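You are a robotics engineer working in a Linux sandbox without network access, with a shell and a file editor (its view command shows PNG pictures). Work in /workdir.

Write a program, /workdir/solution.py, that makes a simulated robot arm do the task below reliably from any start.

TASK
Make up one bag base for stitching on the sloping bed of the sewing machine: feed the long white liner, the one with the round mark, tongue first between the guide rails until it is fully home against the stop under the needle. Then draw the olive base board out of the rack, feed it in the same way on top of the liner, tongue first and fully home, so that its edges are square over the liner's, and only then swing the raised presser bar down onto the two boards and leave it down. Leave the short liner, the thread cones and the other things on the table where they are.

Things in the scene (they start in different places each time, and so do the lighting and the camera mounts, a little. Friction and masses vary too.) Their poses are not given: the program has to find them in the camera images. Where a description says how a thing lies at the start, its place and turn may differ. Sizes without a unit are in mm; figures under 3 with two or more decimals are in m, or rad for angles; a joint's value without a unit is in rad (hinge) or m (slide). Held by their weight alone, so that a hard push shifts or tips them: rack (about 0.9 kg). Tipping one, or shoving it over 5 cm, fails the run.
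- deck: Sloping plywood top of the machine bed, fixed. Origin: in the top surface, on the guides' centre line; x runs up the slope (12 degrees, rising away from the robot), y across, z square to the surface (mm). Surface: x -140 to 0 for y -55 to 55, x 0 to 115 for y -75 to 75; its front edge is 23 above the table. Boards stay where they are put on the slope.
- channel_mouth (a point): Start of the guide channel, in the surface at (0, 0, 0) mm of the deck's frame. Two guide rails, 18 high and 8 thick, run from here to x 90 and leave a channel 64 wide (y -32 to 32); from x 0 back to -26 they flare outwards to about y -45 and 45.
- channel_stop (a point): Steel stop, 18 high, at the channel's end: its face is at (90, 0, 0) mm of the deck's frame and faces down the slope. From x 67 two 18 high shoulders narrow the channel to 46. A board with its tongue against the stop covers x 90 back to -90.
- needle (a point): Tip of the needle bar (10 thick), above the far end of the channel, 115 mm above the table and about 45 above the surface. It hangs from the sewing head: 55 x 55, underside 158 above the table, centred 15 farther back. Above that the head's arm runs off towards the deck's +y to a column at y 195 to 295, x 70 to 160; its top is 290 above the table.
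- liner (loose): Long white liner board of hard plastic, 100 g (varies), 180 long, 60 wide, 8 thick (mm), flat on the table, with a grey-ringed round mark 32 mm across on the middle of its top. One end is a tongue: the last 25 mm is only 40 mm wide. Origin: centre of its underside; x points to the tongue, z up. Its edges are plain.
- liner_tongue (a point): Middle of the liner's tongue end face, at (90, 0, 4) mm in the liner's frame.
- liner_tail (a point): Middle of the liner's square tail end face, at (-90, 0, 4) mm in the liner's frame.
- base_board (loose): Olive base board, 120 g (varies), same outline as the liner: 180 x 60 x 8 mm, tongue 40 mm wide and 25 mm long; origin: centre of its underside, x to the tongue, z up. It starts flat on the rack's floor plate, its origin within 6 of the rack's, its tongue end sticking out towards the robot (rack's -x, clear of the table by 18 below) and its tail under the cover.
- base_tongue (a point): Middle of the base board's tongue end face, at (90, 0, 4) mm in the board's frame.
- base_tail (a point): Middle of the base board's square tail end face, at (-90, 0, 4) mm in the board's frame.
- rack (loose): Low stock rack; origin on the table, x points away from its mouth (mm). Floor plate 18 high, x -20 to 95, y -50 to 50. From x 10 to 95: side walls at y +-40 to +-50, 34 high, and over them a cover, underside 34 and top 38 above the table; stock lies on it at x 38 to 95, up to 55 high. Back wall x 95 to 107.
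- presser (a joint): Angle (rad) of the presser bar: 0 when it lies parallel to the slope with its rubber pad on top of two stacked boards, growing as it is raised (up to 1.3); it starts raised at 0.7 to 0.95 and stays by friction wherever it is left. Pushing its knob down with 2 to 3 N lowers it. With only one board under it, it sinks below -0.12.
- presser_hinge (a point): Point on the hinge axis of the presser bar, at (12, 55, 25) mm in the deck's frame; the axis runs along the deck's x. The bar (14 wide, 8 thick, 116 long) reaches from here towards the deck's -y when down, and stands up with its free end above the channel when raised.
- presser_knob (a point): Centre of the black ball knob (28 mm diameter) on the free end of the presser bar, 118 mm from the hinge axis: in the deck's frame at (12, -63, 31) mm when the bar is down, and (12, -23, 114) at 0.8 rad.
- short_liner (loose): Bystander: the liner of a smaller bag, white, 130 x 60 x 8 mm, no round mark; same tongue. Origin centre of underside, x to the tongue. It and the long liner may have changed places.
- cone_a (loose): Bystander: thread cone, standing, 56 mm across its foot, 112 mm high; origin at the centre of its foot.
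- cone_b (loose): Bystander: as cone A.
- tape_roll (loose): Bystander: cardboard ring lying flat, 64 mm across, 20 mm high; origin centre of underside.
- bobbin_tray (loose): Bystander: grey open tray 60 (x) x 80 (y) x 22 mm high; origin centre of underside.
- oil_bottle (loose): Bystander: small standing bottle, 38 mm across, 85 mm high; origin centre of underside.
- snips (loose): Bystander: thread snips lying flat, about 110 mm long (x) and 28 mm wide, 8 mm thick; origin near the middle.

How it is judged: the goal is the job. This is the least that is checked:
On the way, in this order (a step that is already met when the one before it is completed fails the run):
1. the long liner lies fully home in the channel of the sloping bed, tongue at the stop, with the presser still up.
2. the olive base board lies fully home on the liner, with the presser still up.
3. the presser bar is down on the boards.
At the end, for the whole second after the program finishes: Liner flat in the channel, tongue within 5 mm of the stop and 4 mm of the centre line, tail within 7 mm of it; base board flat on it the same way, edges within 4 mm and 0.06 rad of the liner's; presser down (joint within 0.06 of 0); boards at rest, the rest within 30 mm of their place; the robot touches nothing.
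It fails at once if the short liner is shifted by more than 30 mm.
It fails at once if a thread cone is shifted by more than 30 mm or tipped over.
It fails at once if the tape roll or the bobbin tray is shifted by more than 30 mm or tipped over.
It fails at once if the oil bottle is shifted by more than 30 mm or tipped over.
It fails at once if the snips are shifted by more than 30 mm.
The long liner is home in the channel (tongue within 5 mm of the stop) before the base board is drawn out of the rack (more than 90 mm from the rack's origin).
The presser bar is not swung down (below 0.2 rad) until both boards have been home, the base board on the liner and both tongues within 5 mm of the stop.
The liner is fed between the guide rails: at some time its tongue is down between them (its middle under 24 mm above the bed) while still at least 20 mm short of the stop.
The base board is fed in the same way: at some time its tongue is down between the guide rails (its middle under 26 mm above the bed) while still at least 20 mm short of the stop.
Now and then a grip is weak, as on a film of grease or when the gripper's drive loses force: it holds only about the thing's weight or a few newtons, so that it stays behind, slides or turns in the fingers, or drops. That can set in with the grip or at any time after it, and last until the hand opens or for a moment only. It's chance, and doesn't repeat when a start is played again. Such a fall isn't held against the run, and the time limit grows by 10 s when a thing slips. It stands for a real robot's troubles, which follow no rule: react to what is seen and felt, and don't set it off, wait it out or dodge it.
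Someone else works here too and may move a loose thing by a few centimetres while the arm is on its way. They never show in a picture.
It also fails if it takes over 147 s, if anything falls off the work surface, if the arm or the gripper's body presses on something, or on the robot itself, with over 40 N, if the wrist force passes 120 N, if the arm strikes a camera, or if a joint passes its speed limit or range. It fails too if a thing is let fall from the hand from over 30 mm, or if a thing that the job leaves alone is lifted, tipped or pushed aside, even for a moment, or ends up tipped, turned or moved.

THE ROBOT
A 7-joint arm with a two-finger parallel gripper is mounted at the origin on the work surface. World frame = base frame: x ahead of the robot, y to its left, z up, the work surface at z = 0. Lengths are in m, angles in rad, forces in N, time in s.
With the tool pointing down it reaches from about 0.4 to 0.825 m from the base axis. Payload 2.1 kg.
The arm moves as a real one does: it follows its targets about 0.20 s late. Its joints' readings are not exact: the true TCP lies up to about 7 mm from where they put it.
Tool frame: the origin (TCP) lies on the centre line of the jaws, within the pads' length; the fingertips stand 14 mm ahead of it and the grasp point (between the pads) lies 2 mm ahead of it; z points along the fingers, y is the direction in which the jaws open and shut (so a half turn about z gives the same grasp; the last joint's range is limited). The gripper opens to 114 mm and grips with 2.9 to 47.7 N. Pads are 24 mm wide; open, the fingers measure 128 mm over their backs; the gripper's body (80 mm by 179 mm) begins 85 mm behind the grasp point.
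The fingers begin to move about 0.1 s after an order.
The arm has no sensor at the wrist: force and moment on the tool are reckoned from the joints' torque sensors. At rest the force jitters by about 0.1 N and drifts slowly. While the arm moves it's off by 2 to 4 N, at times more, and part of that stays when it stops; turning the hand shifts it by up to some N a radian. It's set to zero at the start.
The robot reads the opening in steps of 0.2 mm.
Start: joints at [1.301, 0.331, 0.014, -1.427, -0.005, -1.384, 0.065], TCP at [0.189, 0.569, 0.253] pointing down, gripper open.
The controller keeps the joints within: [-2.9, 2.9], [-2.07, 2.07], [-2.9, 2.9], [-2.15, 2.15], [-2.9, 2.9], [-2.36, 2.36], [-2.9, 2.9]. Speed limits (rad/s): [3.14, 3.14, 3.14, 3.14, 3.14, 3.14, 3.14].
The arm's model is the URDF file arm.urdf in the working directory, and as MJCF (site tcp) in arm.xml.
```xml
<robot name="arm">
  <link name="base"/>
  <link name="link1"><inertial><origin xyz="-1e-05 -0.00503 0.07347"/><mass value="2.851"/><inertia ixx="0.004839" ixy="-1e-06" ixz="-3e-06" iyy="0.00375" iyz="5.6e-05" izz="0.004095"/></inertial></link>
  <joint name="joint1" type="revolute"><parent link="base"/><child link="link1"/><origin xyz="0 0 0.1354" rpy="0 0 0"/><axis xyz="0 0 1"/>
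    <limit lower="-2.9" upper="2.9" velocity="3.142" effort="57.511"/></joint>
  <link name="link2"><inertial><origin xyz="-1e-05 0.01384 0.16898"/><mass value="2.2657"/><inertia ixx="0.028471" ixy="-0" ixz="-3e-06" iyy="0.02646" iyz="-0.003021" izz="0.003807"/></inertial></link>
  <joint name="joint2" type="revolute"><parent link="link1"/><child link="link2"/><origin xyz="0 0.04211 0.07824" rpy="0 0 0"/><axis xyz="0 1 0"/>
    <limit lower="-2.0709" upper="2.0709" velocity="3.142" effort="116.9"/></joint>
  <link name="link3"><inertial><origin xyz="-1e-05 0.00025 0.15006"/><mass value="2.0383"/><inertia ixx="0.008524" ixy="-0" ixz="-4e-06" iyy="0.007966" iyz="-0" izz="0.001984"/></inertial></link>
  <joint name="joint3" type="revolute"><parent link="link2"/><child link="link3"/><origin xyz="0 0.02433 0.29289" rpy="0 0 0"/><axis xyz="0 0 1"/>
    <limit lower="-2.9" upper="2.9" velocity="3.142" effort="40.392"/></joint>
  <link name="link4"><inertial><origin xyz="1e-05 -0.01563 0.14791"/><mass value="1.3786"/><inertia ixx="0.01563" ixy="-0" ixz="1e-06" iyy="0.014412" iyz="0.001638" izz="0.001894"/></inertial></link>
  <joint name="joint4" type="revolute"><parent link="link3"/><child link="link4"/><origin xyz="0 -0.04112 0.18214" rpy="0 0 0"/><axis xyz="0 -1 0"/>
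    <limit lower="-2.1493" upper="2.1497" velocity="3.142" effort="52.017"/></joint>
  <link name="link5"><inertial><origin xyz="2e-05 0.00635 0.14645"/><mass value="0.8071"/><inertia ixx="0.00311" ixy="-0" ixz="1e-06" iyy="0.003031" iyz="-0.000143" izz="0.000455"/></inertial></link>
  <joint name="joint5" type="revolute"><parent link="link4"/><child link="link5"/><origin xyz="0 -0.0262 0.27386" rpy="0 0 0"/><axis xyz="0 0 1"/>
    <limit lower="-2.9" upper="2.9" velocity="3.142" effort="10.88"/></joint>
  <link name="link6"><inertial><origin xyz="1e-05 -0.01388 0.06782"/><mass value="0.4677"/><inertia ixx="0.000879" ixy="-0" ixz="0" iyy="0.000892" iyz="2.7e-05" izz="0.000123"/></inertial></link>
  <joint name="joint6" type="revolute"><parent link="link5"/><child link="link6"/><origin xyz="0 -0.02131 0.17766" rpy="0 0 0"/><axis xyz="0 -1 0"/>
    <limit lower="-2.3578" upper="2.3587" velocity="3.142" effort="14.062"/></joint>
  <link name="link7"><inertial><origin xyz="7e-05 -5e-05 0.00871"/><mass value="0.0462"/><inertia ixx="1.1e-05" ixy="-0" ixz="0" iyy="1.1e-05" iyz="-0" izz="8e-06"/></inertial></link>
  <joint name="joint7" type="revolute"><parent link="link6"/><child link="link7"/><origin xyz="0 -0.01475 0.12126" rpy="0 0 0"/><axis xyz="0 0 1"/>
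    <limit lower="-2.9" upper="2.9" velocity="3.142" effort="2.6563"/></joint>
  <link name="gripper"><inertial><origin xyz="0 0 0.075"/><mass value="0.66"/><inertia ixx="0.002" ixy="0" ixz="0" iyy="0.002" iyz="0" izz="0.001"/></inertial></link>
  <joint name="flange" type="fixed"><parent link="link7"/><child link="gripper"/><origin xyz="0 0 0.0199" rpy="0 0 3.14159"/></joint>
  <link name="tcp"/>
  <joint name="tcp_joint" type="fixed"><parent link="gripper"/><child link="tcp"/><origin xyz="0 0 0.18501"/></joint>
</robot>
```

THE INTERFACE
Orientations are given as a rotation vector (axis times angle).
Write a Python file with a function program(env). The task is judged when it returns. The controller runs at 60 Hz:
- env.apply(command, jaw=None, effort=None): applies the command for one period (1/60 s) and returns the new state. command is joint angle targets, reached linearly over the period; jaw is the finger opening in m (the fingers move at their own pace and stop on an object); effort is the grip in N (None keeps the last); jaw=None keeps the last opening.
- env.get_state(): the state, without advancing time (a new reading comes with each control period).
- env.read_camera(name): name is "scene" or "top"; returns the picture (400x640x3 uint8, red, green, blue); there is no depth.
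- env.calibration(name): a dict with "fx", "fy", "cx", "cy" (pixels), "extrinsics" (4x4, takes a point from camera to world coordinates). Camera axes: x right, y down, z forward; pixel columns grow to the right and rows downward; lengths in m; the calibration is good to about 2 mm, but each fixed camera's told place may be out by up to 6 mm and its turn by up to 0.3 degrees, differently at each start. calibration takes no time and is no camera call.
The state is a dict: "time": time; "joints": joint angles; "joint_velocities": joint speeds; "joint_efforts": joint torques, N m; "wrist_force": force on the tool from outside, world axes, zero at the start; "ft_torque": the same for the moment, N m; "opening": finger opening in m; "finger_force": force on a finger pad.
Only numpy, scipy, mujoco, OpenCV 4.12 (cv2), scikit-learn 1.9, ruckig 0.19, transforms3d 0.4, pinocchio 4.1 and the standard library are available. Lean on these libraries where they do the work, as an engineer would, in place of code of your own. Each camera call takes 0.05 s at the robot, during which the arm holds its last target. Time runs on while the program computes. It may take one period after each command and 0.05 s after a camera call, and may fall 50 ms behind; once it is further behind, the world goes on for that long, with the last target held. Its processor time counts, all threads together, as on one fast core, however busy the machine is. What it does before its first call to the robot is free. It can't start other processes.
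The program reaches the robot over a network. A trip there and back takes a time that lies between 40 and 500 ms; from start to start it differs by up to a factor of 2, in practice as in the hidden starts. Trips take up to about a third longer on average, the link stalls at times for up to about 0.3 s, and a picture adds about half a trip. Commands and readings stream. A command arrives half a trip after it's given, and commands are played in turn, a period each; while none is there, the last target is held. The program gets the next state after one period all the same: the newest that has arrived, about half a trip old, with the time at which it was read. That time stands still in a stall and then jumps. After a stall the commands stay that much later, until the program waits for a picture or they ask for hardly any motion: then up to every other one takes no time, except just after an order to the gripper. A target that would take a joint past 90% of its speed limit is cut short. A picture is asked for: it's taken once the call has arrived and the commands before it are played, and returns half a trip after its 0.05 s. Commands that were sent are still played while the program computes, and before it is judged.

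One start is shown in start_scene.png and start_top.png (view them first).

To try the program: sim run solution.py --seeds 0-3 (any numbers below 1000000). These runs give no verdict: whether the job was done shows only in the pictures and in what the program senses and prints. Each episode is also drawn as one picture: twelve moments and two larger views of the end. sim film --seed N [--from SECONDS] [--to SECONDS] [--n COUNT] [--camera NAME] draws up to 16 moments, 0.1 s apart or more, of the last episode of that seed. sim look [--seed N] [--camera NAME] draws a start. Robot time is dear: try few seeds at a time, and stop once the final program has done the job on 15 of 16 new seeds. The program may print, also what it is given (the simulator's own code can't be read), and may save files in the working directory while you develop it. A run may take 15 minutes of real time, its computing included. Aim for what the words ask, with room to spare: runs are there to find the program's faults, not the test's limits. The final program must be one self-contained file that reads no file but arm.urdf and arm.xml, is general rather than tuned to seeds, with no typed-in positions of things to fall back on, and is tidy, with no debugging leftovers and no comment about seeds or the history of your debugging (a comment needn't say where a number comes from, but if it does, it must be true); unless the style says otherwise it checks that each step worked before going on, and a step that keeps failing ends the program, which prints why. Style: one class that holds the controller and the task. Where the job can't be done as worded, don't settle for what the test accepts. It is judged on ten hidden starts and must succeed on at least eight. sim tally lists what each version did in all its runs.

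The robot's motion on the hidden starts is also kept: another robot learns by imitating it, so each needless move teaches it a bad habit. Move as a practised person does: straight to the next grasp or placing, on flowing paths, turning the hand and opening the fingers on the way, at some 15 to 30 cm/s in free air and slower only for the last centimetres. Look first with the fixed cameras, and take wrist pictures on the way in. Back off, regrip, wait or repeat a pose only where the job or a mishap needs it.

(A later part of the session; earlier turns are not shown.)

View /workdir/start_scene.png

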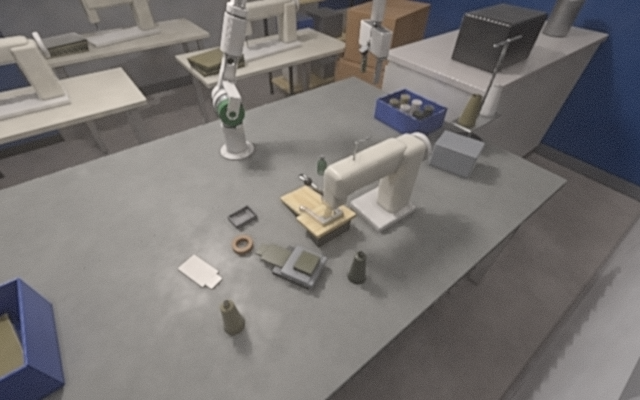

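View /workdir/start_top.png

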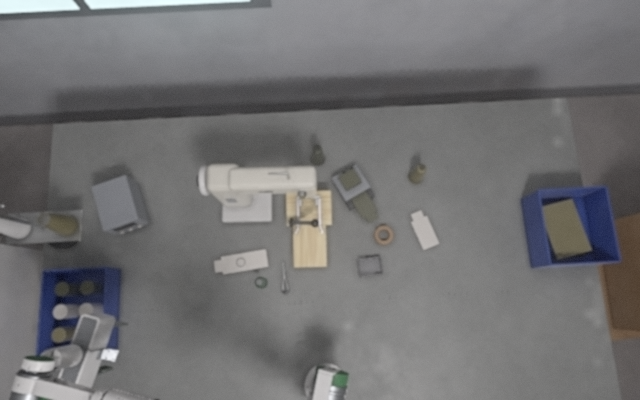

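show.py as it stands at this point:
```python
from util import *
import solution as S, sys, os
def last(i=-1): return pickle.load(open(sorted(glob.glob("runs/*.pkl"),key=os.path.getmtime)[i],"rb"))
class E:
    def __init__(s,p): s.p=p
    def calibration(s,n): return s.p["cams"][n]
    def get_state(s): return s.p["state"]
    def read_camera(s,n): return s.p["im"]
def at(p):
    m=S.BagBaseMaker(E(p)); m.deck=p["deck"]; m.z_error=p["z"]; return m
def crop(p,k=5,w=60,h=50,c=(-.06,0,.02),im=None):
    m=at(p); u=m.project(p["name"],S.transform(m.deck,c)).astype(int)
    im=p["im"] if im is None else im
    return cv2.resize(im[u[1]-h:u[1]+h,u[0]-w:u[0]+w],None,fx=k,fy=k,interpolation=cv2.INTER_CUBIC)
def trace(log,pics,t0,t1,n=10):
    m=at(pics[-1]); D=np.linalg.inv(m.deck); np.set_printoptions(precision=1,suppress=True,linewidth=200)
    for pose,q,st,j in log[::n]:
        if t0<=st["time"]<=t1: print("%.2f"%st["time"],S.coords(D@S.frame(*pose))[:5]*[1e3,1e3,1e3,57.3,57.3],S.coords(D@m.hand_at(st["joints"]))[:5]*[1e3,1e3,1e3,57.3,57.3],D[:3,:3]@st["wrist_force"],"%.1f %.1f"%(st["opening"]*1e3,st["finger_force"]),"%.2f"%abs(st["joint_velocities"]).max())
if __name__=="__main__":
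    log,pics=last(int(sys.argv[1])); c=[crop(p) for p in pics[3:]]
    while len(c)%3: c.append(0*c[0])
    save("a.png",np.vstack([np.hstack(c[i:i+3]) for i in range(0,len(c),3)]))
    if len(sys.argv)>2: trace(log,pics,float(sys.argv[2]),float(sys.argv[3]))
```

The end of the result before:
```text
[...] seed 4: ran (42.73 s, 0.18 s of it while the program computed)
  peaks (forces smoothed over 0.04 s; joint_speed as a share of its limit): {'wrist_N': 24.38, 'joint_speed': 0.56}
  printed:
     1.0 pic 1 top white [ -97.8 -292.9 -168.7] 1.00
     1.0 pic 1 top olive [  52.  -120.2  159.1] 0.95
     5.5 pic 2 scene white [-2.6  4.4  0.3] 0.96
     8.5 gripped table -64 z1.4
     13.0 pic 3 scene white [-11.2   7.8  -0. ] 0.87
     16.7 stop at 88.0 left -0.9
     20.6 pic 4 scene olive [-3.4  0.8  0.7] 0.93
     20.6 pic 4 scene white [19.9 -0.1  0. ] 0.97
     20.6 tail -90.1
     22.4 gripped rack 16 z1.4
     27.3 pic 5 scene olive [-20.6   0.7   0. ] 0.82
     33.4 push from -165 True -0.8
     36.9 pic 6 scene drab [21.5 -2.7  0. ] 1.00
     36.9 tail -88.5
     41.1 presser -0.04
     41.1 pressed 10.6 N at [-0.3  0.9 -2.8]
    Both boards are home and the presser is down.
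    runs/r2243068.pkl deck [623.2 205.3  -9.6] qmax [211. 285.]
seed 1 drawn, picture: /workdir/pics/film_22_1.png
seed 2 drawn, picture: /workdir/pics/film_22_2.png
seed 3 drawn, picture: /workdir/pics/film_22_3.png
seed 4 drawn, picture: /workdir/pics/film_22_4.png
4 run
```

```bash
cd /workdir; cat >> show.py <<'E'
def get(n): return pickle.load(open("runs/r%d.pkl"%n,"rb"))
def over(p,g=None,z=0,k=7):
    m=at(p); hand=m.hand; n=p["name"]
    o=cv2.resize(p["im"],None,fx=k,fy=k,interpolation=cv2.INTER_CUBIC)
    def dr(P,c):
        for u in m.project(n,P): cv2.circle(o,tuple((u*k+k//2).astype(int)),1,c,-1)
    dr(S.transform(hand@S.frame(-g,0,-.001) if g is not None else m.deck@S.frame(z=z),m.edge[0][::2]+[0,0,.008]),(0,0,255))
    dr(S.transform(m.deck,S.outline(S.DECK)[0][::2]),(0,160,0))
    dr(S.transform(m.deck,[[x,y,.018] for x in np.arange(0,.09,.006) for y in(-.036,.036)]),(255,0,0))
    dr(S.transform(hand,[[x,y*p["state"]["opening"]/2,z] for x in(-.012,.012) for y in(-1,1) for z in np.arange(0,.09,.01)]),(255,255,0))
    u=(m.project(n,S.transform(m.deck,[-.05,0,.03]))*k).astype(int); return o[u[1]-300:u[1]+240,u[0]-320:u[0]+320]
def grid(ims,n=3):
    ims=list(ims)
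    while len(ims)%n: ims.append(0*ims[0])
    save("a.png",np.vstack([np.hstack(ims[i:i+n]) for i in range(0,len(ims),n)]))
E
python3 - <<'E'
from show import *
ims=[]
for n,t0,t1 in((2243296,11.5,17),(2243548,15,24)):
    log,pics=get(n); trace(log,pics[:4],t0,t1,12); print(); ims+=[over(pics[3],-.064),over(pics[4]),over(pics[5])]
log,pics=get(2243296);trace(log,pics[:5],22,28,12)
grid(ims)
E
```

View /workdir/pics/a.png

```text
11.60 [-187.8   -9.2   27.2    0.    -4.4] [-177.9    0.1   33.    -0.    -1.5] [-0.9 -1.9  0.3] 60.0 39.4 0.00
11.84 [-179.6   -9.5   14.8   -0.    -3.5] [-177.9    0.    33.     0.    -1.5] [-0.5 -2.   0.1] 60.0 39.4 0.05
12.03 [-165.7   -9.5    7.3   -0.    -1.4] [-185.1   -3.1   31.8    0.7   -2.9] [ 1.  -1.4 -0.9] 60.0 39.4 0.40
12.23 [-150.4   -9.5    3.6   -0.    -0.2] [-187.4   -9.2   23.2    0.1   -4.1] [-1.  -0.9 -0.3] 60.0 39.4 0.14
12.41 [-134.4   -9.5    3.     0.    -0. ] [-178.6  -10.1   14.3    0.    -3.2] [-2.  -1.6 -0.6] 60.0 39.4 0.20
12.63 [-118.4   -9.5    3.    -0.     0. ] [-164.   -10.3    6.9   -0.1   -1.3] [-3.2 -2.4 -0.4] 60.0 39.4 0.16
12.82 [-102.6   -9.5    3.    -0.    -0. ] [-150.8   -8.4    4.1    0.1   -0.4] [-3.2 -1.8 -0.4] 60.0 39.4 0.13
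13.04 [-94.3  -9.5   3.   -0.   -0. ] [-132.4   -9.     3.1   -0.2   -0. ] [-2.6 -1.2 -2.1] 60.0 39.3 0.17
13.22 [-91.6  -9.5   2.9  -0.    0. ] [-117.   -11.9    2.8   -0.4    0. ] [-2.9 -2.5 -1. ] 60.0 39.3 0.19
13.44 [-89.   -9.5   2.8  -0.   -0. ] [-100.5  -12.2    2.9   -0.3    0. ] [-3.  -3.3 -1. ] 60.0 39.3 0.13
13.56 [-86.4  -9.5   2.7  -0.    0. ] [-95.7 -12.2   2.9  -0.3   0. ] [-3.5 -2.7 -0.9] 60.0 39.3 0.07
13.83 [-83.8  -9.5   2.7  -0.   -0. ] [-91.8 -12.    2.6  -0.3  -0.1] [-2.4 -4.1 -1.9] 60.0 39.1 0.03
14.00 [-81.2  -9.5   2.6  -0.   -0. ] [-89.8 -12.    2.4  -0.3  -0.1] [-3.2 -5.1 -2.2] 60.0 39.1 0.03
14.23 [-78.6  -9.5   2.5  -0.   -0. ] [-86.8 -11.9   2.3  -0.3  -0.1] [-2.9 -5.8 -2.1] 60.0 39.0 0.03
14.40 [-76.   -9.5   2.5  -0.    0. ] [-84.6 -11.9   2.2  -0.3  -0.1] [-3.2 -5.8 -1.3] 60.0 39.0 0.03
14.64 [-73.4  -9.5   2.4  -0.    0. ] [-82.7 -12.1   1.9  -0.3  -0.3] [-4.4 -5.5 -1. ] 60.0 39.0 0.02
14.83 [-70.8  -9.5   2.3  -0.    0. ] [-82.5 -12.2   1.2  -0.2  -0.5] [-6.9 -6.  -0.8] 60.0 39.0 0.02
15.03 [-72.1 -10.4   2.3  -0.    0. ] [-82.3 -12.4   0.4  -0.2  -0.8] [-9.  -5.7 -0.1] 60.0 39.0 0.03
15.23 [-81.4 -13.8   2.3  -0.    0. ] [-82.1 -12.6  -0.3  -0.1  -1. ] [-11.1  -5.9   0.7] 60.0 39.1 0.03
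15.43 [-81.4 -13.8   2.3  -0.    0. ] [-82.1 -12.7  -0.4  -0.1  -1.3] [-13.9  -6.1   5.4] 60.0 40.8 0.01
15.63 [-81.4 -13.8   2.3  -0.    0. ] [-82.1 -12.7  -0.4  -0.1  -1. ] [-10.1  -4.5   1.2] 60.0 39.3 0.12
15.84 [-81.4 -13.8   2.4  -0.   -0. ] [-82.2 -13.2   0.2   0.1  -0.5] [-6.5 -3.2 -0.5] 60.0 39.2 0.02
16.02 [-81.3 -13.8  12.7  -0.   -0.1] [-79.9  -7.    1.7   1.2   0.1] [-2.7 -1.3  0.9] 70.4 0.0 0.13
16.23 [-78.9 -13.8  44.2  -0.   -3.4] [-80.1  -8.1   2.9   0.6   0.2] [-0.3 -1.2  0.1] 76.0 0.0 0.03
16.43 [-73.5 -16.4  77.4   1.   -9.6] [-80.9 -12.3   4.2   0.2   0.1] [-0.3  0.1 -1.4] 87.4 0.0 0.07
16.64 [-65.6 -41.6  88.3  11.3 -11.7] [-83.2 -14.6  19.1   0.1  -0.9] [-1.5 -1.6 -1.8] 88.1 0.0 0.42
16.76 [-56.3 -79.6  86.5  26.8 -10.7] [-83.  -12.2  34.4   0.4  -2.6] [-2.4 -2.  -1.9] 88.1 0.0 0.75

15.28 [-140.8   -3.4   16.2    0.    -4.9] [-172.5   -1.    47.4    0.1   -8.9] [-1.3 -0.7 -1. ] 60.0 39.4 0.08
15.47 [-126.1   -3.4   10.     0.    -2.6] [-169.9   -3.3   43.3   -0.2   -8.8] [-1.  -1.5 -1.9] 60.0 39.4 0.10
15.68 [-111.1   -3.4    4.6    0.    -0.6] [-164.1   -2.8   32.1   -0.    -8.2] [ 0.3 -1.2 -0.9] 60.0 39.4 0.20
15.82 [-95.4  -3.4   3.    0.   -0. ] [-156.1   -3.7   24.2   -0.1   -7.2] [-0.2 -2.8 -0.9] 60.0 39.4 0.23
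16.04 [-80.   -3.4   3.    0.   -0. ] [-141.    -3.9   16.4   -0.1   -4.9] [-2.2 -2.3 -2.6] 60.0 39.4 0.24
16.23 [-73.4  -3.4   2.9  -0.   -0. ] [-127.8   -5.9   10.    -0.5   -2.9] [-2.2 -2.6 -0.7] 60.0 39.3 0.23
16.43 [-70.8  -3.4   2.9   0.   -0. ] [-115.2   -7.     4.3   -0.3   -1.2] [-2.8 -3.2 -1.1] 60.0 39.3 0.12
16.63 [-68.2  -3.4   2.8   0.   -0. ] [-97.2  -6.8   2.7  -0.5  -0.2] [-3.  -3.2 -2. ] 60.0 39.2 0.17
16.88 [-65.6  -3.4   2.7   0.   -0. ] [-84.1  -7.2   1.6  -0.3  -0.6] [-8.5 -5.3 -1.8] 60.0 39.1 0.08
17.02 [-69.5  -4.8   2.7  -0.   -0. ] [-83.8  -7.6   0.2  -0.2  -1.1] [-10.9  -4.6  -0.4] 60.0 39.2 0.04
17.23 [-82.5  -8.6   2.7   0.   -0. ] [-83.7  -7.8  -0.3  -0.1  -1.4] [-14.   -4.9   5.1] 60.0 40.7 0.04
17.46 [-83.   -8.8   2.7  -0.   -0. ] [-83.7  -7.7  -0.3  -0.1  -1.8] [-17.6  -6.4  10.5] 60.0 42.1 0.04
17.68 [-83.5  -8.8   2.7  -0.   -0. ] [-83.6  -7.8  -0.2  -0.1  -2. ] [-20.1  -6.3  13.9] 60.0 42.9 0.00
17.82 [-89.8  -8.8   2.9   0.   -0. ] [-73.2  -6.6   0.5  -0.6  -0.4] [ 0.5 -2.3 -2.4] 60.0 38.9 0.40
18.03 [-92.   -8.8   3.   -0.    0. ] [-78.2  -8.4   2.3  -0.1   0.1] [ 0.4 -3.7 -2.2] 60.0 39.2 0.08
18.26 [-92.   -8.8   3.   -0.    0. ] [-82.6  -8.6   2.7  -0.    0.1] [ 2.  -4.4 -1.7] 60.0 39.2 0.05
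18.48 [-92.   -8.8   3.   -0.    0. ] [-89.2  -8.2   3.    0.1   0. ] [ 1.7 -4.2 -3.1] 60.0 39.2 0.06
18.62 [-92.   -8.8   3.   -0.    0. ] [-91.4  -8.2   3.1   0.1   0. ] [ 2.  -3.6 -2.9] 60.0 39.2 0.02
18.84 [-92.   -8.8   3.   -0.    0. ] [-92.   -8.2   3.    0.1   0. ] [ 1.7 -2.9 -2.9] 60.0 39.3 0.00
19.07 [-90.3  -8.8   3.   -0.    0. ] [-92.1  -8.2   3.    0.1   0. ] [ 1.8 -2.8 -2.9] 60.0 39.3 0.00
19.26 [-87.7  -8.8   2.9  -0.    0. ] [-92.1  -8.2   3.    0.1   0. ] [ 1.6 -2.7 -2.8] 60.0 39.3 0.00
19.48 [-85.1  -8.8   2.9  -0.    0. ] [-92.1  -8.2   3.    0.1   0. ] [ 1.7 -2.8 -2.7] 60.0 39.3 0.00
19.58 [-82.5  -8.8   2.8  -0.    0. ] [-92.1  -8.2   3.    0.1   0. ] [ 1.8 -2.8 -2.7] 60.0 39.3 0.02
19.84 [-79.9  -8.8   2.8  -0.   -0. ] [-89.5  -8.3   3.4   0.1  -0. ] [-0.2 -2.4 -2.2] 60.0 39.3 0.04
20.07 [-77.3  -8.8   2.7  -0.   -0. ] [-85.7  -8.3   3.1   0.1   0. ] [-1.4 -1.5 -1.7] 60.0 39.3 0.04
20.27 [-74.7  -8.8   2.7  -0.   -0. ] [-84.1  -8.2   2.5   0.1  -0.2] [-3.5 -2.8 -1.3] 60.0 39.3 0.03
20.47 [-72.1  -8.8   2.6  -0.    0. ] [-84.   -8.4   1.7   0.1  -0.4] [-7.  -2.7 -1.4] 60.0 39.3 0.04
20.65 [-74.8  -8.7   2.6  -0.    0. ] [-83.8  -8.6   1.2   0.2  -0.6] [-8.5 -3.2 -0.9] 60.0 39.3 0.03
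20.87 [-82.9  -8.4   2.6  -0.    0. ] [-83.6  -8.8   0.5   0.3  -0.9] [-10.4  -3.4  -0.5] 60.0 39.3 0.03
21.07 [-82.9  -8.4   2.6  -0.    0. ] [-83.5  -9.1  -0.3   0.4  -1.2] [-12.2  -3.2   0.1] 60.0 39.4 0.02
21.27 [-85.2  -8.4   2.7  -0.    0. ] [-83.5  -9.   -0.3   0.3  -1.2] [-11.7  -3.9   0.9] 60.0 39.4 0.09
21.43 [-91.4  -8.4   3.   -0.   -0. ] [-83.8  -8.3   0.3   0.1  -0.7] [-6.2 -4.2 -1.3] 60.0 39.3 0.05
21.66 [-91.9  -8.4   3.   -0.   -0. ] [-83.9  -8.2   0.8   0.   -0.4] [-5.2 -3.7 -1.7] 60.0 39.3 0.01
21.86 [-91.9  -8.4   3.   -0.   -0. ] [-84.1  -8.    1.6  -0.   -0.1] [-1.9 -2.8 -1.8] 60.0 39.3 0.07
22.02 [-91.9  -8.4   3.   -0.   -0. ] [-86.1  -8.    3.4  -0.1   0.3] [ 0.9 -2.1 -2.8] 60.0 39.3 0.06
22.26 [-91.9  -8.4   3.   -0.   -0. ] [-90.4  -8.1   3.3  -0.    0.1] [ 1.  -2.4 -2.1] 60.0 39.3 0.01
22.48 [-91.4  -8.4   3.   -0.   -0. ] [-91.3  -8.1   3.1   0.    0.1] [ 0.9 -2.  -1.8] 60.0 39.3 0.00
22.64 [-89.   -8.4   2.9  -0.   -0. ] [-91.5  -8.1   3.1   0.    0.1] [ 1.  -2.2 -1.8] 60.0 39.3 0.00
22.88 [-86.4  -8.4   2.9  -0.   -0. ] [-91.7  -8.1   3.    0.    0. ] [ 1.1 -2.  -1.7] 60.0 39.3 0.01
23.07 [-83.8  -8.4   2.8  -0.   -0. ] [-92.   -8.2   3.1   0.1  -0. ] [ 1.6 -2.  -1.9] 60.0 39.3 0.02
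23.27 [-81.2  -8.4   2.8  -0.   -0. ] [-90.7  -8.3   3.3   0.1  -0.1] [ 0.2 -1.9 -2.1] 60.0 39.3 0.04
23.47 [-78.6  -8.4   2.7  -0.   -0. ] [-87.1  -8.2   3.2   0.1   0. ] [-0.8 -2.4 -2.9] 60.0 39.3 0.03
23.67 [-76.   -8.4   2.7  -0.   -0. ] [-84.2  -8.2   2.9   0.1  -0. ] [-1.  -1.9 -2.7] 60.0 39.3 0.05
23.87 [-73.4  -8.4   2.6  -0.    0. ] [-84.   -8.4   2.2   0.1  -0.3] [-4.3 -2.  -1.4] 60.0 39.3 0.02

22.12 [-99.3  -0.   76.5  -0.   -8.6] [-86.4 -15.9  92.8   6.8 -11.6] [-0.3 -0.8  1. ] 88.1 0.0 1.13
22.30 [-108.7   -0.    46.3   -0.    -2.8] [-90.6  -1.7  93.9   1.1 -11.6] [-0.6 -2.   0.2] 88.1 0.0 0.31
22.44 [-113.2   -0.    23.5   -0.    -0. ] [-91.6   0.7  93.8   0.1 -11.6] [-0.5 -3.9  0.7] 88.1 0.0 0.15
22.65 [-113.3    0.     7.8   -0.    -0. ] [-95.4  -0.8  75.9  -0.5  -8.5] [-1.  -0.8  1.8] 88.1 0.0 0.70
22.93 [-113.3    0.     2.    -0.    -0. ] [-109.8   -0.4   38.9   -0.3   -2.2] [-1.2 -0.2  1.3] 88.1 0.0 0.63
23.09 [-113.3    0.     2.    -0.    -0. ] [-111.4   -0.1   23.9   -0.3   -0.4] [-1.4 -1.2  2.2] 88.1 0.0 0.29
23.26 [-113.3    0.     2.    -0.    -0. ] [-112.2    0.2   11.7   -0.2   -0.1] [-1.4 -0.9  1.9] 88.1 0.0 0.16
23.50 [-113.3    0.     2.    -0.    -0. ] [-113.4    0.6    3.4    0.    -0. ] [-1.5 -2.1  2.2] 88.1 0.0 0.03
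23.72 [-113.3    0.     2.    -0.    -0. ] [-113.3    0.4    2.3    0.     0. ] [-1.6 -1.6  2.2] 67.8 0.0 0.01
23.87 [-113.4    0.     2.     0.    -0. ] [-113.4    0.4    2.2    0.3    0. ] [-2.1 -1.5  3.3] 59.5 12.0 0.00
24.04 [-127.1    0.     1.6    0.    -0. ] [-113.3    0.3    2.2    0.2    0. ] [-2.6 -1.2  3.8] 59.7 5.2 0.02
24.31 [-153.6    0.     1.6   -0.    -0.4] [-113.    -0.8    1.8   -0.    -0. ] [-1.  -1.2  2.1] 75.8 0.0 0.00
24.52 [-157.3    0.     1.6   -0.    -0.5] [-115.    -2.1    0.6   -0.2   -0.1] [-0.3 -0.6  1.3] 76.0 0.0 0.10
24.68 [-157.3    0.     1.6   -0.    -0.5] [-128.3   -2.1   -0.    -0.2   -0.2] [ 1.1 -2.1  0.1] 76.0 0.0 0.25
24.88 [-151.7    0.     1.6   -0.    -0.2] [-151.     0.8    1.2    0.1   -0.4] [ 0.1 -1.2  1. ] 76.0 0.0 0.13
25.06 [-136.1    0.     1.5   -0.    -0. ] [-156.5    0.7    1.6    0.1   -0.5] [ 0.5 -1.7 -0.5] 66.6 0.0 0.02
25.27 [-120.1    0.     1.5   -0.     0. ] [-157.2    0.5    1.7    0.1   -0.5] [ 0.6 -1.3 -0.7] 41.7 0.0 0.01
25.52 [-110.1    0.     1.5   -0.     0. ] [-153.5   -0.1    2.     0.1   -0.3] [-1.7 -1.8  0.8] 40.0 0.0 0.09
25.72 [-107.3    0.     1.5   -0.     0. ] [-139.     0.3    2.     0.1    0. ] [-2.6 -1.8 -1. ] 40.0 0.0 0.17
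25.92 [-104.7    0.     1.5   -0.    -0. ] [-123.7   -0.     1.6    0.2   -0. ] [-2.3 -0.8  1.2] 40.0 1.8 0.29
26.12 [-110.3    0.     1.5   -0.     0. ] [-111.9   -1.     1.3   -0.1   -0. ] [-2.3 -1.9  0.6] 40.0 0.5 0.07
26.28 [-126.    -0.     1.5   -0.    -0. ] [-109.     0.9    1.4    0.1   -0. ] [-2.8 -2.  -1.1] 40.0 0.3 0.04
26.37 [-129.5    0.     1.5   -0.    -0. ] [-107.8    0.7    1.4    0.1   -0. ] [-3.5 -2.4 -0.6] 40.0 0.4 0.03
26.73 [-129.5    0.     1.5   -0.    -0. ] [-108.3   -0.8    0.9   -0.3    0. ] [-1.1 -2.7 -0.4] 40.0 0.0 0.14
26.88 [-129.5    0.     3.9    0.    -0. ] [-117.8   -1.4    0.9   -0.2   -0. ] [ 0.  -2.7  0.8] 40.0 0.0 0.15
27.07 [-128.5    0.    27.2    0.    -1.1] [-127.8    1.     1.5    0.1   -0. ] [-0.9 -1.8 -0.3] 43.7 0.0 0.05
27.29 [-123.2   -0.1   67.     0.    -6.6] [-129.2    0.3    1.6    0.     0. ] [-0.4 -1.8 -0.2] 71.1 0.0 0.01
27.52 [-114.5  -11.5   95.3    4.6  -11.4] [-129.6   -0.5    3.5   -0.    -0. ] [-0.6 -1.6 -0.9] 87.5 0.0 0.10
27.71 [-101.2  -46.3   96.    18.5  -11.4] [-131.5   -2.    18.6    0.    -1. ] [-0.8 -1.  -1.3] 88.1 0.0 0.54
27.91 [-87.3 -84.2  93.1  33.5 -10. ] [-127.1   -0.7   52.9    0.    -5. ] [-1.2 -0.9 -1.2] 88.1 0.0 0.96
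```

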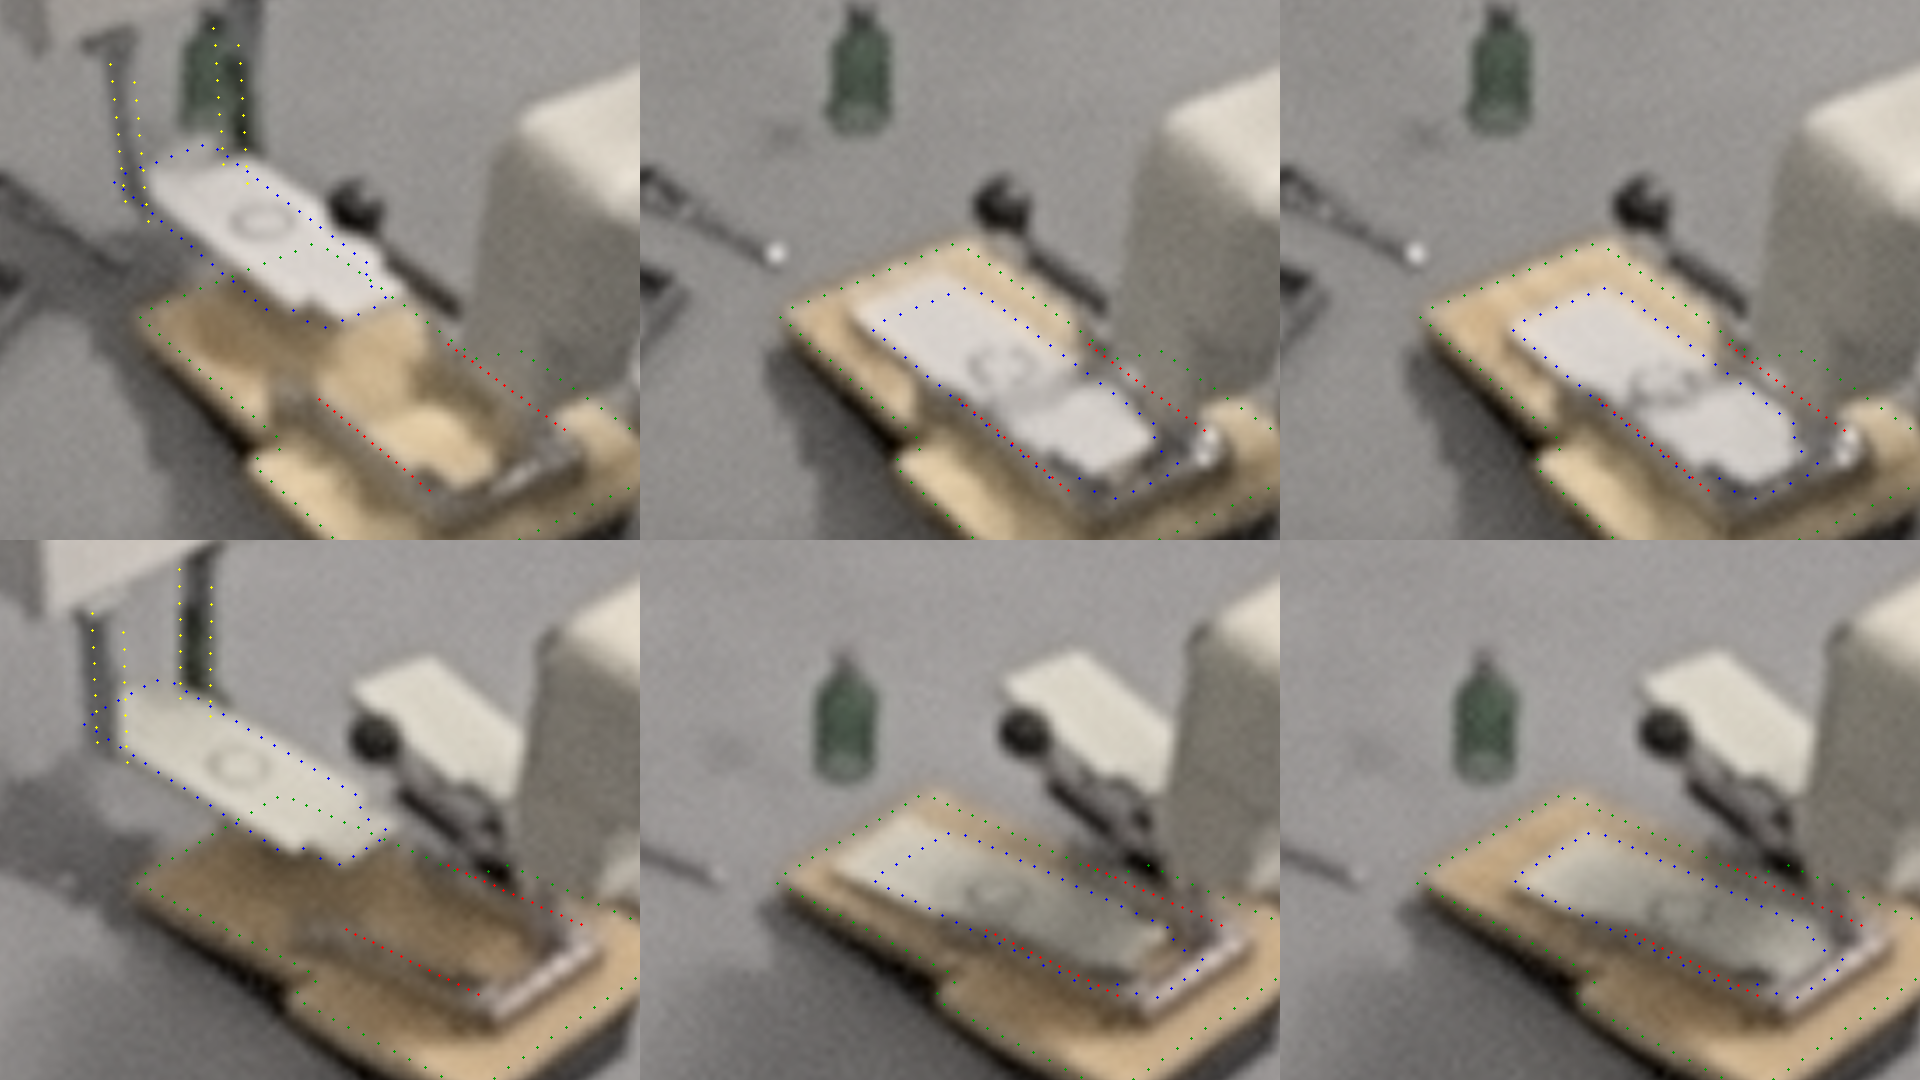

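```bash
cd /workdir; ls runs; python3 - <<'E'
from show import *
np.set_printoptions(precision=4,suppress=True,linewidth=200)
for k in range(12): print(load(k)["state"]["joints"])
np.set_printoptions(precision=1)
K=np.array([1e3,1e3,1e3,1e3,1e3,1e3])
for f in sorted(glob.glob("runs/*.pkl"),key=os.path.getmtime):
    log,pics=pickle.load(open(f,"rb"))
    for i,p in enumerate(pics):
        if p["state"]["finger_force"]<30 or p["name"]!="scene": continue
        m=at(p); v=m.look("scene"); lin=S.relative(m.deck,m.hand)[0]<-.13
        g=-.064 if lin else .016; ch="white" if lin else "olive"
        e=m.hand@S.frame(-g,0,-.001)
        s=m.search(v,ch,m.edge,e@S.frame(z=.008),(.032,.02),[0])
        a,q=m.find(v,ch,e,(.032,.02)); b,q2=m.find(v,ch,e,(.032,.02),[-.03,0,.03])
        vis=S.sample(v.hidden,m.project("scene",S.transform(e,m.edge[0]+[0,0,.008])))<.5
        print(f[-11:],i,ch,np.array(s[:2])*1e3,(S.relative(e,a)*K)[:2],round(q,2),(S.relative(e,b)*K)[[0,1,3]],round(q2,2),"ends visible",(vis&(m.edge[1][:,0]>.5)).sum(),(vis&(m.edge[1][:,0]<-.5)).sum())
E
```

```text
r2233249.pkl
r2235135.pkl
r2238205.pkl
r2238304.pkl
r2238901.pkl
r2243068.pkl
r2243217.pkl
r2243296.pkl
r2243548.pkl
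[ 1.3006  0.3306  0.0172 -1.4273 -0.0002 -1.3804  0.0659]
[ 1.3006  0.3306  0.0172 -1.4273 -0.0002 -1.3803  0.0659]
[ 1.3007  0.3306  0.0172 -1.4273 -0.0002 -1.3803  0.0659]
[ 1.3007  0.3306  0.0172 -1.4273 -0.0001 -1.3803  0.0659]
[ 1.3006  0.3306  0.0172 -1.4273 -0.0001 -1.3803  0.0659]
[ 1.3007  0.3306  0.0172 -1.4273 -0.0001 -1.3804  0.0659]
[ 1.3006  0.3306  0.0172 -1.4273 -0.0002 -1.3803  0.0659]
[ 1.3006  0.3306  0.0172 -1.4273 -0.0001 -1.3804  0.0659]
[ 1.3006  0.3306  0.0172 -1.4273 -0.0001 -1.3803  0.0659]
[ 1.3007  0.3306  0.0172 -1.4273 -0.0002 -1.3803  0.0659]
[ 1.3006  0.3306  0.0172 -1.4273 -0.0001 -1.3803  0.0659]
[ 1.3007  0.3306  0.0172 -1.4274 -0.0001 -1.3803  0.0659]
2233249.pkl 3 white [-4. 12.] [-4.  11.7] 0.87 [-3.6 11.8 10.8] 0.89 ends visible 6 8
2233249.pkl 5 olive [-12. -12.] [-22.9  -9.3] 0.72 [-21.4  -7.3  51.2] 0.89 ends visible 4 1
2233249.pkl 6 olive [20.  4.] [20.  12.4] 0.22 [  16.1   16.8 -158.6] 0.19 ends visible 3 10
2235135.pkl 3 white [-4.  4.] [-3.9  4.1] 0.94 [-4.   4.2 -4.9] 0.94 ends visible 9 3
2235135.pkl 4 white [8. 4.] [-1.8  3.3] 0.9 [-2.   3.1  7.6] 0.9 ends visible 9 3
2235135.pkl 5 white [0. 0.] [-3.4  3.3] 0.94 [-3.3  3.3 -0.4] 0.94 ends visible 9 3
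2235135.pkl 6 white [0. 0.] [-2.3  3. ] 0.94 [-2.3  3.   2.2] 0.94 ends visible 9 3
2235135.pkl 7 white [0. 0.] [-2.9  3.1] 0.94 [-2.9  3.  -0.9] 0.94 ends visible 9 3
2235135.pkl 8 white [4. 0.] [-2.3  3.1] 0.92 [-2.8  3.  -1.3] 0.94 ends visible 9 3
2235135.pkl 9 white [0. 4.] [-4.7  2. ] 0.9 [-4.2  0.9 47.3] 0.94 ends visible 10 3
2235135.pkl 10 olive [28. 12.] [32.  15.6] 0.32 [53.9 15.7 55.6] 0.47 ends visible 10 7
2238901.pkl 3 white [ 4. 12.] [ 0.5 12.1] 0.88 [ 0.4 12.1 44.2] 0.89 ends visible 5 7
2238901.pkl 5 olive [  0. -16.] [ -9.5 -10.2] 0.7 [-10.7  -7.   70.5] 0.84 ends visible 3 0
2243068.pkl 3 white [-8. 12.] [-11.2   7.8] 0.87 [-11.    8.1 -21.5] 0.9 ends visible 8 7
2243068.pkl 5 olive [-16.   0.] [-20.6   0.7] 0.82 [-17.8   1.5   5.8] 0.78 ends visible 6 9
2243217.pkl 3 white [ 8. 12.] [ 2.5 10.2] 0.96 [  2.5  10.5 -25.7] 0.96 ends visible 10 0
2243217.pkl 6 olive [-12.  -4.] [-4.5  2.6] 0.54 [ -5.3  -1.6 -73.4] 0.55 ends visible 9 12
2243296.pkl 3 white [20. 12.] [21.8  9.5] 0.76 [19.6 11.2 66.6] 0.78 ends visible 7 7
2243296.pkl 6 olive [ 4. -8.] [-1.2 -2.9] 0.83 [-0.7 -1.4 56.4] 0.94 ends visible 5 7
2243548.pkl 3 white [8. 4.] [1.4 3.4] 0.94 [ 0.7  3.1 12.1] 0.96 ends visible 9 3
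2243548.pkl 6 olive [  4. -16.] [-5.7 -0.5] 0.67 [-3.5 -0.5  8.5] 0.76 ends visible 7 8
```

```bash
cd /workdir; python3 - <<'E'
from show import *
np.set_printoptions(precision=3,suppress=True,linewidth=200)
for n,ts in((2243548,(15.3,16.0,16.6,16.9,17.05,19.6,20.0,20.3,20.5,20.7,20.9,21.05,23.4,23.9,24.2,24.4)),(2243296,(12.6,13.5,14.3,14.65,14.85,15.05,15.25)),(2243217,(14.5,15.5,16,16.3,16.5,16.7)),(2243068,(14.5,15.5,16,16.3,16.5,16.7))):
    log,pics=get(n); m=at(pics[3]); T=np.array([l[2]["time"] for l in log]); print(n)
    for t in ts:
        i=np.searchsorted(T,t); st=log[i][2]; H=m.hand_at(st["joints"]); R=H[:3,:3]
        F=R.T@np.mean([l[2]["wrist_force"] for l in log[i-2:i+3]],0); M=R.T@np.mean([l[2]["ft_torque"] for l in log[i-2:i+3]],0)
        print(t,(S.relative(m.deck,H)*1e3).round(1),F.round(1),M-np.cross([0,0,-.199],F),st["opening"],st["joints"][4:])
E
sim film --seed 3 --from 19 --to 21.5 --n 2 --camera top; sim film --seed 3 --from 31.5 --to 34 --n 1 --camera top
```

```text
2243548
15.3 [-171.9   -1.4   46.4    0.8 -155.4    0.1] [-1.  -0.7 -1.3] [ 0.092 -0.037 -0.036] 0.06001000000000001 [-0.036 -0.846  0.552]
16.0 [-144.    -3.9   17.7   -1.1  -93.7   -0.6] [-1.4 -2.  -1.9] [ 0.274 -0.019 -0.092] 0.06001000000000001 [-0.085 -0.731  0.571]
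16.6 [-100.1   -7.1    2.7   -6.8   -5.2   -3.6] [-2.7 -2.6 -2.7] [ 0.115 -0.047 -0.244] 0.06001000000000001 [-0.164 -0.632  0.617]
16.9 [-84.   -7.3   1.2  -5.4 -12.1  -6.6] [-9.3 -5.  -1.4] [ 0.115 -0.08  -0.379] 0.06001000000000001 [-0.155 -0.654  0.589]
17.05 [-83.8  -7.7  -0.   -3.  -19.6  -8.8] [-11.2  -4.6  -0.6] [ 0.071 -0.004 -0.296] 0.06001000000000001 [-0.151 -0.662  0.581]
19.6 [-92.2  -8.3   3.    1.8  -0.2   0.3] [ 1.6 -2.9 -2.8] [ 0.25   0.458 -0.181] 0.06001000000000001 [-0.161 -0.631  0.594]
20.0 [-86.5  -8.3   3.2   1.3   0.1   0.4] [-0.8 -1.4 -1.4] [ 0.029  0.15  -0.134] 0.06001000000000001 [-0.158 -0.636  0.586]
20.3 [-84.1  -8.3   2.4   1.4  -3.7  -0.6] [-4.1 -2.7 -1.2] [ 0.148 -0.045 -0.182] 0.06001000000000001 [-0.155 -0.642  0.58 ]
20.5 [-83.9  -8.5   1.6   3.   -8.1  -1.9] [-7.5 -2.6 -1.4] [ 0.093  0.001 -0.12 ] 0.06001000000000001 [-0.153 -0.647  0.575]
20.7 [-83.8  -8.7   1.    3.9 -12.5  -3.5] [-9.  -3.3 -0.8] [ 0.126  0.004 -0.142] 0.06001000000000001 [-0.151 -0.652  0.572]
20.9 [-83.6  -8.8   0.3   5.  -16.9  -4.9] [-10.6  -3.4  -0.8] [ 0.125  0.053 -0.109] 0.06001000000000001 [-0.149 -0.657  0.568]
21.05 [-83.5  -9.1  -0.2   6.5 -20.4  -6. ] [-12.   -3.   -0.4] [ 0.126  0.064 -0.037] 0.06001000000000001 [-0.147 -0.66   0.564]
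23.4 [-88.2  -8.2   3.3   1.3  -0.1   0.1] [-0.6 -2.7 -2.5] [ 0.208  0.223 -0.189] 0.06001000000000001 [-0.159 -0.636  0.589]
23.9 [-84.   -8.4   2.1   1.4  -5.1  -1.7] [-4.9 -2.1 -1.3] [ 0.103  0.07  -0.099] 0.06001000000000001 [-0.155 -0.644  0.58 ]
24.2 [-83.6  -9.2   1.1   7.1 -11.6  -4. ] [-9.  -2.1 -0.9] [ 0.069  0.047 -0.029] 0.06001000000000001 [-0.151 -0.651  0.568]
24.4 [-83.4 -10.    0.4  11.6 -16.5  -5.7] [-11.   -1.4  -0.5] [-0.01   0.036  0.056] 0.06001000000000001 [-0.149 -0.656  0.56 ]
2243296
12.6 [-166.   -10.3    7.8   -1.5  -27.6   -0.8] [-2.8 -2.  -1. ] [ 0.428 -0.433 -0.174] 0.06001000000000001 [-0.186 -0.645  0.799]
13.5 [-97.3 -12.2   2.9  -5.7   0.8  -2.1] [-3.4 -2.9 -0.8] [ 0.312 -0.519 -0.371] 0.06001000000000001 [-0.187 -0.664  0.722]
14.3 [-85.8 -11.9   2.3  -5.9  -2.2  -3.1] [-3.3 -5.7 -2. ] [ 0.087 -0.221 -0.709] 0.06001000000000001 [-0.18  -0.679  0.702]
14.65 [-82.6 -12.1   1.8  -5.1  -4.9  -3.9] [-4.6 -5.5 -1.1] [ 0.017 -0.138 -0.639] 0.06001000000000001 [-0.176 -0.685  0.694]
14.85 [-82.5 -12.2   1.1  -3.9  -9.2  -5.3] [-6.9 -5.9 -0.8] [ 0.099 -0.218 -0.633] 0.06001000000000001 [-0.174 -0.689  0.69 ]
15.05 [-82.3 -12.5   0.4  -2.7 -13.6  -6.8] [-9.2 -5.5 -0.2] [-0.035 -0.272 -0.613] 0.06001000000000001 [-0.171 -0.694  0.685]
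15.25 [-82.1 -12.6  -0.4  -1.4 -18.2  -8.3] [-11.6  -5.9   0.9] [ 0.03  -0.321 -0.592] 0.06001000000000001 [-0.168 -0.699  0.68 ]
2243217
14.5 [-121.8  -10.3    8.4    0.5  -35.    -0.4] [-4.5  1.2 -1. ] [-0.213 -0.601 -0.011] 0.05967 [-0.101 -0.65   0.433]
15.5 [-71.2 -10.2   2.8   0.3  -0.1  -0.1] [-4.2  0.3 -1.2] [ 0.    -0.478 -0.069] 0.05967 [-0.112 -0.643  0.411]
16 [-68.3 -10.2   1.8  -0.2  -7.4  -1.1] [-10.9   1.5   0.7] [-0.118 -0.869 -0.062] 0.05967 [-0.107 -0.654  0.405]
16.3 [-68.2 -10.    0.7  -2.3 -14.7  -2. ] [-13.9   1.9   1.9] [-0.146 -0.908 -0.061] 0.05967 [-0.104 -0.662  0.403]
16.5 [-68.2  -9.9  -0.1  -4.4 -20.1  -2.7] [-16.    1.9   2.4] [-0.105 -0.925 -0.086] 0.05967 [-0.102 -0.668  0.403]
16.7 [-68.2  -9.8  -0.6  -5.6 -22.6  -3. ] [-16.9   2.2   2.9] [-0.115 -0.98  -0.05 ] 0.05967 [-0.101 -0.67   0.403]
2243068
14.5 [-115.6   -8.     3.    -1.6    0.2   -0.2] [-0.9  3.9 -0.9] [-0.18   0.112 -0.215] 0.05967 [-0.224 -0.689  0.909]
15.5 [-58.6  -8.5   2.8  -1.4  -0.5  -0.9] [-1.   2.2 -1.2] [-0.175  0.112 -0.313] 0.05967 [-0.193 -0.743  0.808]
16 [-55.   -8.3   1.8  -2.1  -6.   -2.8] [-5.5  1.1  0.3] [-0.197  0.139 -0.485] 0.05967 [-0.188 -0.752  0.799]
16.3 [-54.9  -8.2   0.9  -2.5 -11.9  -4.8] [-9.4 -0.1  0.6] [-0.154  0.055 -0.561] 0.05967 [-0.184 -0.759  0.795]
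16.5 [-54.9  -8.1   0.2  -2.9 -16.4  -6.1] [-11.1   0.1   1.5] [-0.182  0.084 -0.608] 0.05967 [-0.18  -0.764  0.792]
16.7 [-54.8  -8.1  -0.5  -3.2 -19.9  -7.2] [-12.3   0.3   1.6] [-0.209  0.074 -0.657] 0.05967 [-0.178 -0.768  0.789]
picture: /workdir/pics/part_1_3.png
picture: /workdir/pics/part_2_3.png
```

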